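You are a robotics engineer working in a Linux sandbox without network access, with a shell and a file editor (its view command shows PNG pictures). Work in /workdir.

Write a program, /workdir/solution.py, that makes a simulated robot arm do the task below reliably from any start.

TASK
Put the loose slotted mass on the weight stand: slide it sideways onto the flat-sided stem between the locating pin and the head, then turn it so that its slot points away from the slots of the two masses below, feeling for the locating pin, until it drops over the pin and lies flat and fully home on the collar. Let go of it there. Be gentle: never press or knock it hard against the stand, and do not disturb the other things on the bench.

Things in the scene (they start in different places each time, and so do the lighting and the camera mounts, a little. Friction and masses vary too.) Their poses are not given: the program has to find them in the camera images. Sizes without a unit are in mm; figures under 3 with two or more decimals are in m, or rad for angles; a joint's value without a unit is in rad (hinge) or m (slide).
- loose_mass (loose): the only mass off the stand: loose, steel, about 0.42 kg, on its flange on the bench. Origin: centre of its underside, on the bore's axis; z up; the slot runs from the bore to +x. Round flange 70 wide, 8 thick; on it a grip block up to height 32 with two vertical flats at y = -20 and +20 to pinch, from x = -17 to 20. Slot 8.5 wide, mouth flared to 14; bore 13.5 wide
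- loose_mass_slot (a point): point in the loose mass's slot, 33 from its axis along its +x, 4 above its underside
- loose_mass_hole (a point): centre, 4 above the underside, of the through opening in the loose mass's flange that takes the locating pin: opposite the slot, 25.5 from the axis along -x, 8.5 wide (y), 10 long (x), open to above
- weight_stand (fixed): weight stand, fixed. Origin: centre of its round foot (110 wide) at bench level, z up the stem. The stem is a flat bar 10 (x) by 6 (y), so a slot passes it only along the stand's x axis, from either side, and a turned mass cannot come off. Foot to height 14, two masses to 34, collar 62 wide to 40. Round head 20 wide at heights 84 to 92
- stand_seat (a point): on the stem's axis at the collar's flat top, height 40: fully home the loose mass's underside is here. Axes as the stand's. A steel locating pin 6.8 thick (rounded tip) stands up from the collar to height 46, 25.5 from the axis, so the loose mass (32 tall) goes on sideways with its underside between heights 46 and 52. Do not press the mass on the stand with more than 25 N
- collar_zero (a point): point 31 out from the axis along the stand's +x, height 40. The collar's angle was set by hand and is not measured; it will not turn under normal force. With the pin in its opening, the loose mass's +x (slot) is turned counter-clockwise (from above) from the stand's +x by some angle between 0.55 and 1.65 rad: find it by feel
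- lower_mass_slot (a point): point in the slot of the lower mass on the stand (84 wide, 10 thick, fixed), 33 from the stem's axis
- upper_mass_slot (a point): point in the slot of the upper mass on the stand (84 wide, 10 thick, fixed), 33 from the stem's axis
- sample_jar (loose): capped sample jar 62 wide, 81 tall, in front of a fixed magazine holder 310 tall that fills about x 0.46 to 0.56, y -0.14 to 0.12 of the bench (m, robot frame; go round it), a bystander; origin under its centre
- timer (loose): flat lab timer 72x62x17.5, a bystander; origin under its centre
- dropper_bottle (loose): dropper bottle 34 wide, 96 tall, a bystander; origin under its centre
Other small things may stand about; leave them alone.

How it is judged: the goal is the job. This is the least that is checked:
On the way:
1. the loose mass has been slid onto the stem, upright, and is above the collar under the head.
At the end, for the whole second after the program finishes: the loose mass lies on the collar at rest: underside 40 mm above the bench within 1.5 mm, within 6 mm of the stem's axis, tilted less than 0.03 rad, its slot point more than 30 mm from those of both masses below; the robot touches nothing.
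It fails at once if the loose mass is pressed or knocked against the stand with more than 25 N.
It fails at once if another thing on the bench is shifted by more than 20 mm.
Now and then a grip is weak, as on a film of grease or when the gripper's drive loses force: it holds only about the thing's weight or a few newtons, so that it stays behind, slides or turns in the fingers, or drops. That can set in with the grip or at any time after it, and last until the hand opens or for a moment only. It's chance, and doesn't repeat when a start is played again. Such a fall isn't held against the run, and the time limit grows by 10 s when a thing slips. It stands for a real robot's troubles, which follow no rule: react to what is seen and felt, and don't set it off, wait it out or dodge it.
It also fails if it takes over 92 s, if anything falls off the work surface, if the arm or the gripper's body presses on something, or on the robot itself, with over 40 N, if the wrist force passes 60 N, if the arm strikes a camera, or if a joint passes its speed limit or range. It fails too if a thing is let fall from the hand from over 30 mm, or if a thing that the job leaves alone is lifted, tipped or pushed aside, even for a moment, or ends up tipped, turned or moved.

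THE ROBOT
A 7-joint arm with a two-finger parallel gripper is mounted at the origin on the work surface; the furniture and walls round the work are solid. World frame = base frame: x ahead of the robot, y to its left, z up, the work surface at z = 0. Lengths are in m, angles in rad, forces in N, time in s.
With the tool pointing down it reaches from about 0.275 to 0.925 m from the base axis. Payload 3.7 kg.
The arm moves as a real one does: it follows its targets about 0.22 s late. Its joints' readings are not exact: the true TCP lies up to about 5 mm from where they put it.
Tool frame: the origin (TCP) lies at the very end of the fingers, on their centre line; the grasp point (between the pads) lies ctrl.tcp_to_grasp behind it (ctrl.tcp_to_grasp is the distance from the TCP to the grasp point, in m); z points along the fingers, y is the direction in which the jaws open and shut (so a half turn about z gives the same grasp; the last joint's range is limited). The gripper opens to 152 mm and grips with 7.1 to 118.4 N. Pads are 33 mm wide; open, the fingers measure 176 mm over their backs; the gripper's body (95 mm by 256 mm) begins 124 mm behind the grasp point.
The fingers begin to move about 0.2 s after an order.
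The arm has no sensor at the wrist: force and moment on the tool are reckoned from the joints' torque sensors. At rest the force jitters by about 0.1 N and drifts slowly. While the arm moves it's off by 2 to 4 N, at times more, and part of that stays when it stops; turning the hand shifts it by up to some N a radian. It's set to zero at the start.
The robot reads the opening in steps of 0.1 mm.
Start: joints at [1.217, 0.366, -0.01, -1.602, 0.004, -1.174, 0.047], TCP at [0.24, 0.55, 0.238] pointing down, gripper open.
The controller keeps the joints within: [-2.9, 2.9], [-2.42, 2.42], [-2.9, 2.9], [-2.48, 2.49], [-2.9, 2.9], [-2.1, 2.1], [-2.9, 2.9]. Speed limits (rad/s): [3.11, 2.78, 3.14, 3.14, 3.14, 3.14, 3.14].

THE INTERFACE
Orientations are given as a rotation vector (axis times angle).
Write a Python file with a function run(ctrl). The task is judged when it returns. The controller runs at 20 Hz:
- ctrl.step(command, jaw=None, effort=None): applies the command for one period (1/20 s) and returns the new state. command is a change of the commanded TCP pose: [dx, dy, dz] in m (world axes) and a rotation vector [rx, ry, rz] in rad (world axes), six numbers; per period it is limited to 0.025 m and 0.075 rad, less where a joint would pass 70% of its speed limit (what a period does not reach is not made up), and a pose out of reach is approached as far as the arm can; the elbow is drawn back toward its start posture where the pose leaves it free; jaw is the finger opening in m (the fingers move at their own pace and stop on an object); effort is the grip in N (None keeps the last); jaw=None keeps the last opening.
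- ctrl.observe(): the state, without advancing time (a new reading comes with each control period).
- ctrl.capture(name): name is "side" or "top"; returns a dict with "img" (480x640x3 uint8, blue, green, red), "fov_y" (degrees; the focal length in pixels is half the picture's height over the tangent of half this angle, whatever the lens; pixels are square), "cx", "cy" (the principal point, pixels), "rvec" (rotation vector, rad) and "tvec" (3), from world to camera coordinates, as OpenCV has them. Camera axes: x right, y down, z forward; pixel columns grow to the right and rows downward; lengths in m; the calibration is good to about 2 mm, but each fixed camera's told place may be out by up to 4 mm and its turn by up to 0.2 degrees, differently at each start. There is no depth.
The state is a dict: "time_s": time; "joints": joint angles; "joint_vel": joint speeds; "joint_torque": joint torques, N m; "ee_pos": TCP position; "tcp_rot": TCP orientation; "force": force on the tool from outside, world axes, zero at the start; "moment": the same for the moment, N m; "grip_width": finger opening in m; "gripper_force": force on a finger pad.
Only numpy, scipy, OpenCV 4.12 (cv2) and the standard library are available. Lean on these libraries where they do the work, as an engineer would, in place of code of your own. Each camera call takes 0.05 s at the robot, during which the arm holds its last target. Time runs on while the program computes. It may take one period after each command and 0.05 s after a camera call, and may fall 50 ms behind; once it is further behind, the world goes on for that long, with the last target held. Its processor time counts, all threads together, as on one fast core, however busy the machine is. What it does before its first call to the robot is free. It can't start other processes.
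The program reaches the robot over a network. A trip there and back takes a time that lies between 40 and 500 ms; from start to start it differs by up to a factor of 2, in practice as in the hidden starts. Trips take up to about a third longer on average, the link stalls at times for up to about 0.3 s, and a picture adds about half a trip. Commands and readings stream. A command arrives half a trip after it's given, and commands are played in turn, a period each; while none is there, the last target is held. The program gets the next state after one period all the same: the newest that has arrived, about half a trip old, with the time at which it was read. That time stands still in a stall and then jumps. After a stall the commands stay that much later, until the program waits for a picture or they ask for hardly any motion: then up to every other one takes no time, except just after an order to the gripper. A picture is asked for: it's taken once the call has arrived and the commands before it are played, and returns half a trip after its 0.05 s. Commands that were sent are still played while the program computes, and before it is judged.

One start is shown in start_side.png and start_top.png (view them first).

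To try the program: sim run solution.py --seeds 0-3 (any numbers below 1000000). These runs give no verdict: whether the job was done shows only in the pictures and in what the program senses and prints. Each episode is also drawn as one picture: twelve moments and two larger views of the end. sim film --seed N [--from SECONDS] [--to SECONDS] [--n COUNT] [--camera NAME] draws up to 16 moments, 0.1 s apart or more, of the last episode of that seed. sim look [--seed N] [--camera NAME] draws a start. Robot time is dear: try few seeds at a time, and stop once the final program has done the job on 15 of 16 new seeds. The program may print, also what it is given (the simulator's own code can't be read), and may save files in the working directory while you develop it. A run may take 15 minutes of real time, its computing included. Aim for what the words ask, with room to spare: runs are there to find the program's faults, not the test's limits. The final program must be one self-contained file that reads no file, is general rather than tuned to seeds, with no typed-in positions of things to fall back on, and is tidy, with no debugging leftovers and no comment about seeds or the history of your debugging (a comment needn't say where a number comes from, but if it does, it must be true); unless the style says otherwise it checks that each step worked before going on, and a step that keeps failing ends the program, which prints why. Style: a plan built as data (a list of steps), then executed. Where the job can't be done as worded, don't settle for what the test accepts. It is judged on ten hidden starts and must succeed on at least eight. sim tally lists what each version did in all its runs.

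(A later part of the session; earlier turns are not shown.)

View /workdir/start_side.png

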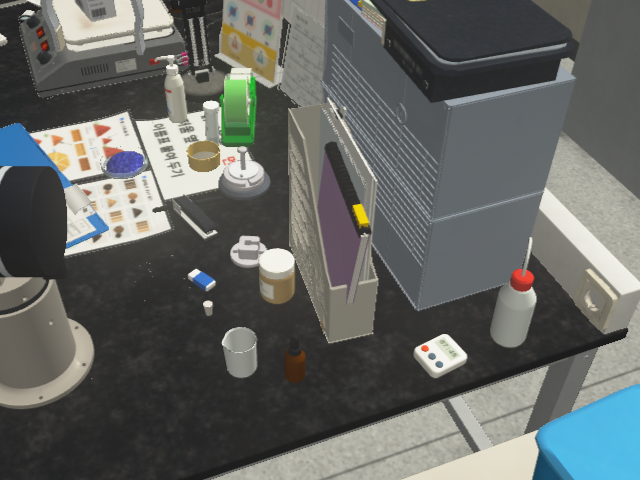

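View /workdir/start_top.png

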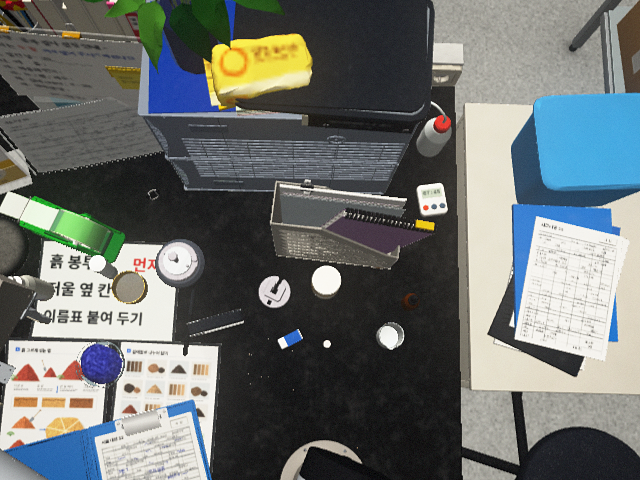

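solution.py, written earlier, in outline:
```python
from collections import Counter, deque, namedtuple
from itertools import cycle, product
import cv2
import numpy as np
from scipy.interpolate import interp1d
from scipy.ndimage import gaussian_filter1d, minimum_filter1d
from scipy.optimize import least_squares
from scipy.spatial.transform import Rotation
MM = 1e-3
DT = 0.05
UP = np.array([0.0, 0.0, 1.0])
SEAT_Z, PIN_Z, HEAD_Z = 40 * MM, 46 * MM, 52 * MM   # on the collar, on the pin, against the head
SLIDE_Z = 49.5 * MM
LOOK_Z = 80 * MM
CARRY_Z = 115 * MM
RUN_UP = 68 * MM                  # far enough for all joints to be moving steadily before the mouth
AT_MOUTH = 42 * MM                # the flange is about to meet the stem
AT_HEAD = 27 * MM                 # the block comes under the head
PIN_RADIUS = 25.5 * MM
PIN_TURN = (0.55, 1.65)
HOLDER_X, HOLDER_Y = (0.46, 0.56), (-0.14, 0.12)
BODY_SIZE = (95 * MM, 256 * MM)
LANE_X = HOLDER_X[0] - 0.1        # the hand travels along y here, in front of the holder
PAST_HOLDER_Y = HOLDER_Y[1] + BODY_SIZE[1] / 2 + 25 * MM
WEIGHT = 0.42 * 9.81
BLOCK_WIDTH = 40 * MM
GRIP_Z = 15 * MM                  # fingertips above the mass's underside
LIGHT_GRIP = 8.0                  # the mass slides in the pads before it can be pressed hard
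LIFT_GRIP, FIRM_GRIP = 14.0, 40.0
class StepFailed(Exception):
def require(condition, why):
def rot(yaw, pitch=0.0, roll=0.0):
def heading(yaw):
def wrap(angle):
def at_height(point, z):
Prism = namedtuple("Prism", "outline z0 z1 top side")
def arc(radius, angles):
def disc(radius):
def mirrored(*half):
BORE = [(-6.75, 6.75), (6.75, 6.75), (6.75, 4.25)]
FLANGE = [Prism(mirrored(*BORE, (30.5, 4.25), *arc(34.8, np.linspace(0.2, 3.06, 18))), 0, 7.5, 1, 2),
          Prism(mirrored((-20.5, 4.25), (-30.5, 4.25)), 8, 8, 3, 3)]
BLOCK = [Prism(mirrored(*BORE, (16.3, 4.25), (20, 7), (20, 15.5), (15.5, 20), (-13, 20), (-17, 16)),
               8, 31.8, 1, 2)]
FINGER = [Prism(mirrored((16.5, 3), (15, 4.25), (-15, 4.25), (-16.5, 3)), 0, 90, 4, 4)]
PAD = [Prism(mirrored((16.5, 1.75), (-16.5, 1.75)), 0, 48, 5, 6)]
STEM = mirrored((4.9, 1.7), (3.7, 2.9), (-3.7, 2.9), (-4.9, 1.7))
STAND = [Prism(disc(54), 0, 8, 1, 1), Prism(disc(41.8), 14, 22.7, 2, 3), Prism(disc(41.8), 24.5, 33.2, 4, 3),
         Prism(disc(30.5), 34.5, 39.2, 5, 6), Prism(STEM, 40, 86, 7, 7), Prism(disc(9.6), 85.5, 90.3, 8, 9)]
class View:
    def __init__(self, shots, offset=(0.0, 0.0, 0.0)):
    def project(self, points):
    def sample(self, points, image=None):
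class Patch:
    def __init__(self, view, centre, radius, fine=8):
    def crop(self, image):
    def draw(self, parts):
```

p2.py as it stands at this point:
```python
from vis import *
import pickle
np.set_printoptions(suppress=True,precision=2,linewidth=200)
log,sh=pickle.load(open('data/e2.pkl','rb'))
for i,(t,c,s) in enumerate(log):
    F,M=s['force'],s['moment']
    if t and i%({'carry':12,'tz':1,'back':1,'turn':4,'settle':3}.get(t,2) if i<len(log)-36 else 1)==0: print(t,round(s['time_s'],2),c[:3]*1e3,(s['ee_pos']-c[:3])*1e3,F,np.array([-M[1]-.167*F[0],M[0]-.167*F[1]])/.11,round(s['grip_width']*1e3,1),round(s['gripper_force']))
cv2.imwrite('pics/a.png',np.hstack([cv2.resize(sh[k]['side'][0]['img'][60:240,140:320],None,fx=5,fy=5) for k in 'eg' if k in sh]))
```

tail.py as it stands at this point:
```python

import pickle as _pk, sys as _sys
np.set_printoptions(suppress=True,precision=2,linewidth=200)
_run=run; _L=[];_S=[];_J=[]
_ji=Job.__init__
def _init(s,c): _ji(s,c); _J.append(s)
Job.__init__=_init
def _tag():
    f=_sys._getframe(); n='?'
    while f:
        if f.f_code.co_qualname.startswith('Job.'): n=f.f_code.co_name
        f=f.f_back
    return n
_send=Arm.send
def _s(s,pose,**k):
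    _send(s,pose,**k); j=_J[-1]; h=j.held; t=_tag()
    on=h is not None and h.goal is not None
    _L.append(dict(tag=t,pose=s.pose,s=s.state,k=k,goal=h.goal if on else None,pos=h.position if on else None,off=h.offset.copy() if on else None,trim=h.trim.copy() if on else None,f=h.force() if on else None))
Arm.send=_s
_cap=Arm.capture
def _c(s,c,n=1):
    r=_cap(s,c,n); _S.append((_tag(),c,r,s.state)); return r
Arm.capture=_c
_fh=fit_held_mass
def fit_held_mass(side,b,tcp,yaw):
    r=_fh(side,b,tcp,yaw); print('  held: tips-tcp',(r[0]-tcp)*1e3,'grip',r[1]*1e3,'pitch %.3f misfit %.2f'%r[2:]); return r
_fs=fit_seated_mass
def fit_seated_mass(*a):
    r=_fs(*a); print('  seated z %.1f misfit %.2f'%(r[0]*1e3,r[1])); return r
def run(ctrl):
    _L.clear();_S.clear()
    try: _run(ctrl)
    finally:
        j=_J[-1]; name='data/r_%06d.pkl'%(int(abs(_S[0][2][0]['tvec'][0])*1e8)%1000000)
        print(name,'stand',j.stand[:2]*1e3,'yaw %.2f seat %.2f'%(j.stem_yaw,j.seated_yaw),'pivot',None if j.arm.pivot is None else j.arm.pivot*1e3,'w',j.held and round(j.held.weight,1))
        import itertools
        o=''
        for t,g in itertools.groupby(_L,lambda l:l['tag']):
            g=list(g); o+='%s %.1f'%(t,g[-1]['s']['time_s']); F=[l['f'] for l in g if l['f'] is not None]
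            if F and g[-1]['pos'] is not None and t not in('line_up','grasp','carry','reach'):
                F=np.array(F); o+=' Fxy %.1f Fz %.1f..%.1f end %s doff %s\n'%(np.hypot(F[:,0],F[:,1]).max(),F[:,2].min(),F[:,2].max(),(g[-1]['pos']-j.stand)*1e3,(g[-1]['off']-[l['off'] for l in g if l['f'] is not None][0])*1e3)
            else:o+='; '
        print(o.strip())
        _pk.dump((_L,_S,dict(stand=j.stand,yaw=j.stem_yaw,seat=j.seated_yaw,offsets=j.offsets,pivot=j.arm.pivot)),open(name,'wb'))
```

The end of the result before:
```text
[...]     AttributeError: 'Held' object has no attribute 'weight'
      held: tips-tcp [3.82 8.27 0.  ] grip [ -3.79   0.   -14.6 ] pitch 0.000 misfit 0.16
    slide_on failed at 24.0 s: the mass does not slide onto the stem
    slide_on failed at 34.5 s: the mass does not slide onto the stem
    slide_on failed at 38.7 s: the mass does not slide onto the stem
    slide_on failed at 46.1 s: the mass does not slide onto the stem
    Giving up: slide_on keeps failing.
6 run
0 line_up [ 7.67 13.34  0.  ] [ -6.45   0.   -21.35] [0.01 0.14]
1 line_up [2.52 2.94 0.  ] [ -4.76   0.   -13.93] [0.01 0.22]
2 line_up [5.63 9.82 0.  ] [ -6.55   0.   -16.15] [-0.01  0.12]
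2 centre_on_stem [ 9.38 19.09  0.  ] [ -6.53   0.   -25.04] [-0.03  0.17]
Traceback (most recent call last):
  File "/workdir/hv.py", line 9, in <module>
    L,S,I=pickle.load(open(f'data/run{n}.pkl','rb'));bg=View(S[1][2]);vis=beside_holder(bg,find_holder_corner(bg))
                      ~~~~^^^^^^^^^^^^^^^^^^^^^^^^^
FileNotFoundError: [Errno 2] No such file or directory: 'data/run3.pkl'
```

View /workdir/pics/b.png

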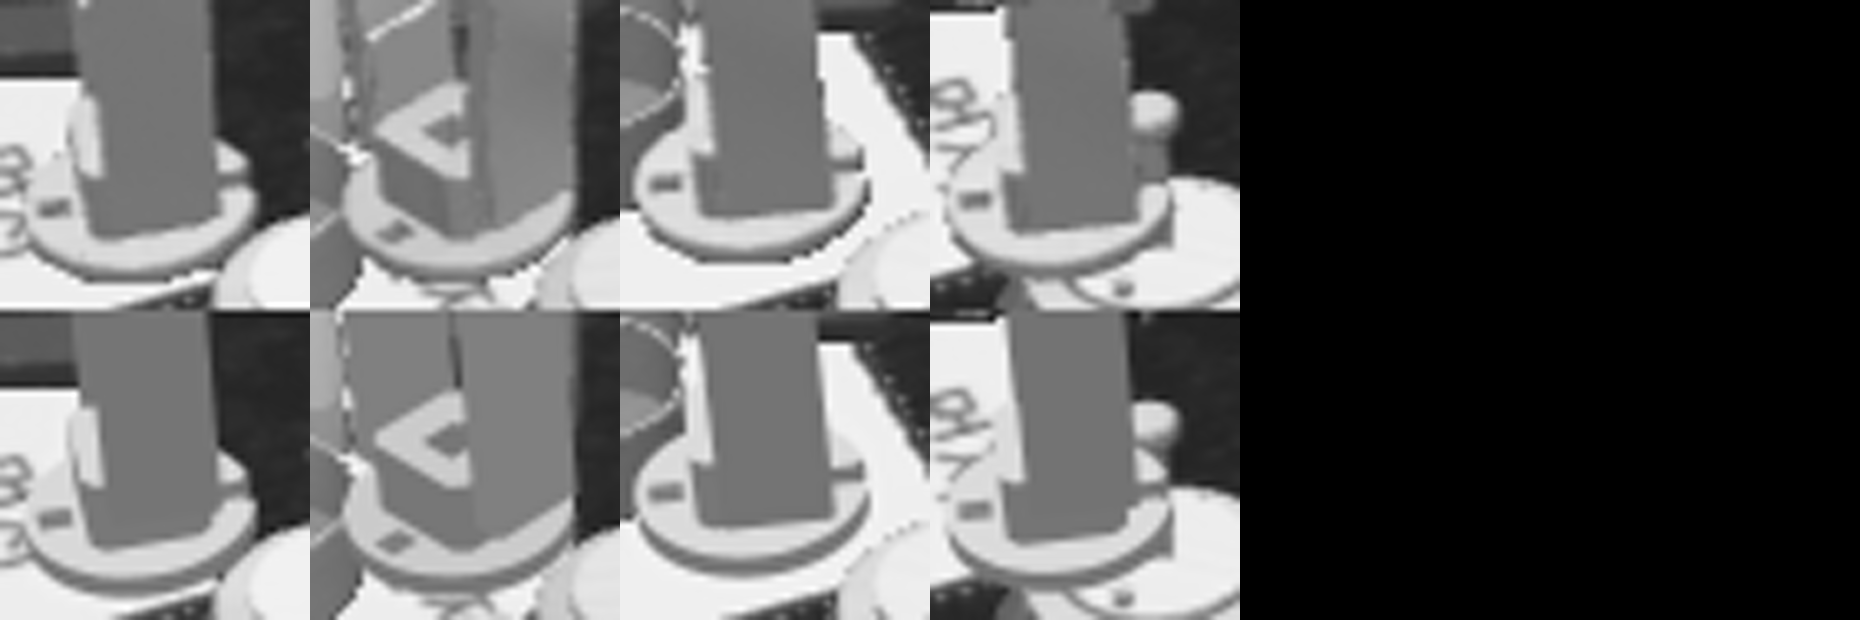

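```bash
cd /workdir; sed -i "s/,'w',j.held and round(j.held.weight,1)//" tail.py; grep drawn out.txt; python3 - <<'E'
import cv2,re,numpy as np
f=re.findall(r'picture: (\S+)',open('out.txt').read())
cv2.imwrite('pics/a.png',cv2.resize(np.vstack([cv2.imread(f[i])[675:] for i in(1,4,0)]),None,fx=1.45,fy=1.45,interpolation=cv2.INTER_CUBIC))
from solution import *
import pickle
d=pickle.load(open('data/s3.pkl','rb'));o=[]
for c in('top','side'):
    v=View(d[c]);im=cv2.resize(d[c][0]['img'],None,fx=2.5,fy=2.5,interpolation=cv2.INTER_CUBIC)
    for z,col in((0,(0,0,255)),(.2,(0,255,0)),(.3,(255,255,0))):
        cv2.polylines(im,[((v.project([[.64,-.15,z],[.64,.3,z],[.7,.3,z]])+.5)*2.5).astype('i4')],False,col)
    o.append(im[:850])
cv2.imwrite('pics/c.png',np.vstack(o))
E
```

View /workdir/pics/a.png

View /workdir/pics/c.png

```text
seed 0 drawn, picture: /workdir/pics/film_35_0.png
seed 1 drawn, picture: /workdir/pics/film_35_1.png
seed 2 drawn, picture: /workdir/pics/film_35_2.png
seed 3 drawn, picture: /workdir/pics/film_35_3.png
seed 4 drawn, picture: /workdir/pics/film_35_4.png
seed 5 drawn, picture: /workdir/pics/film_35_5.png
```

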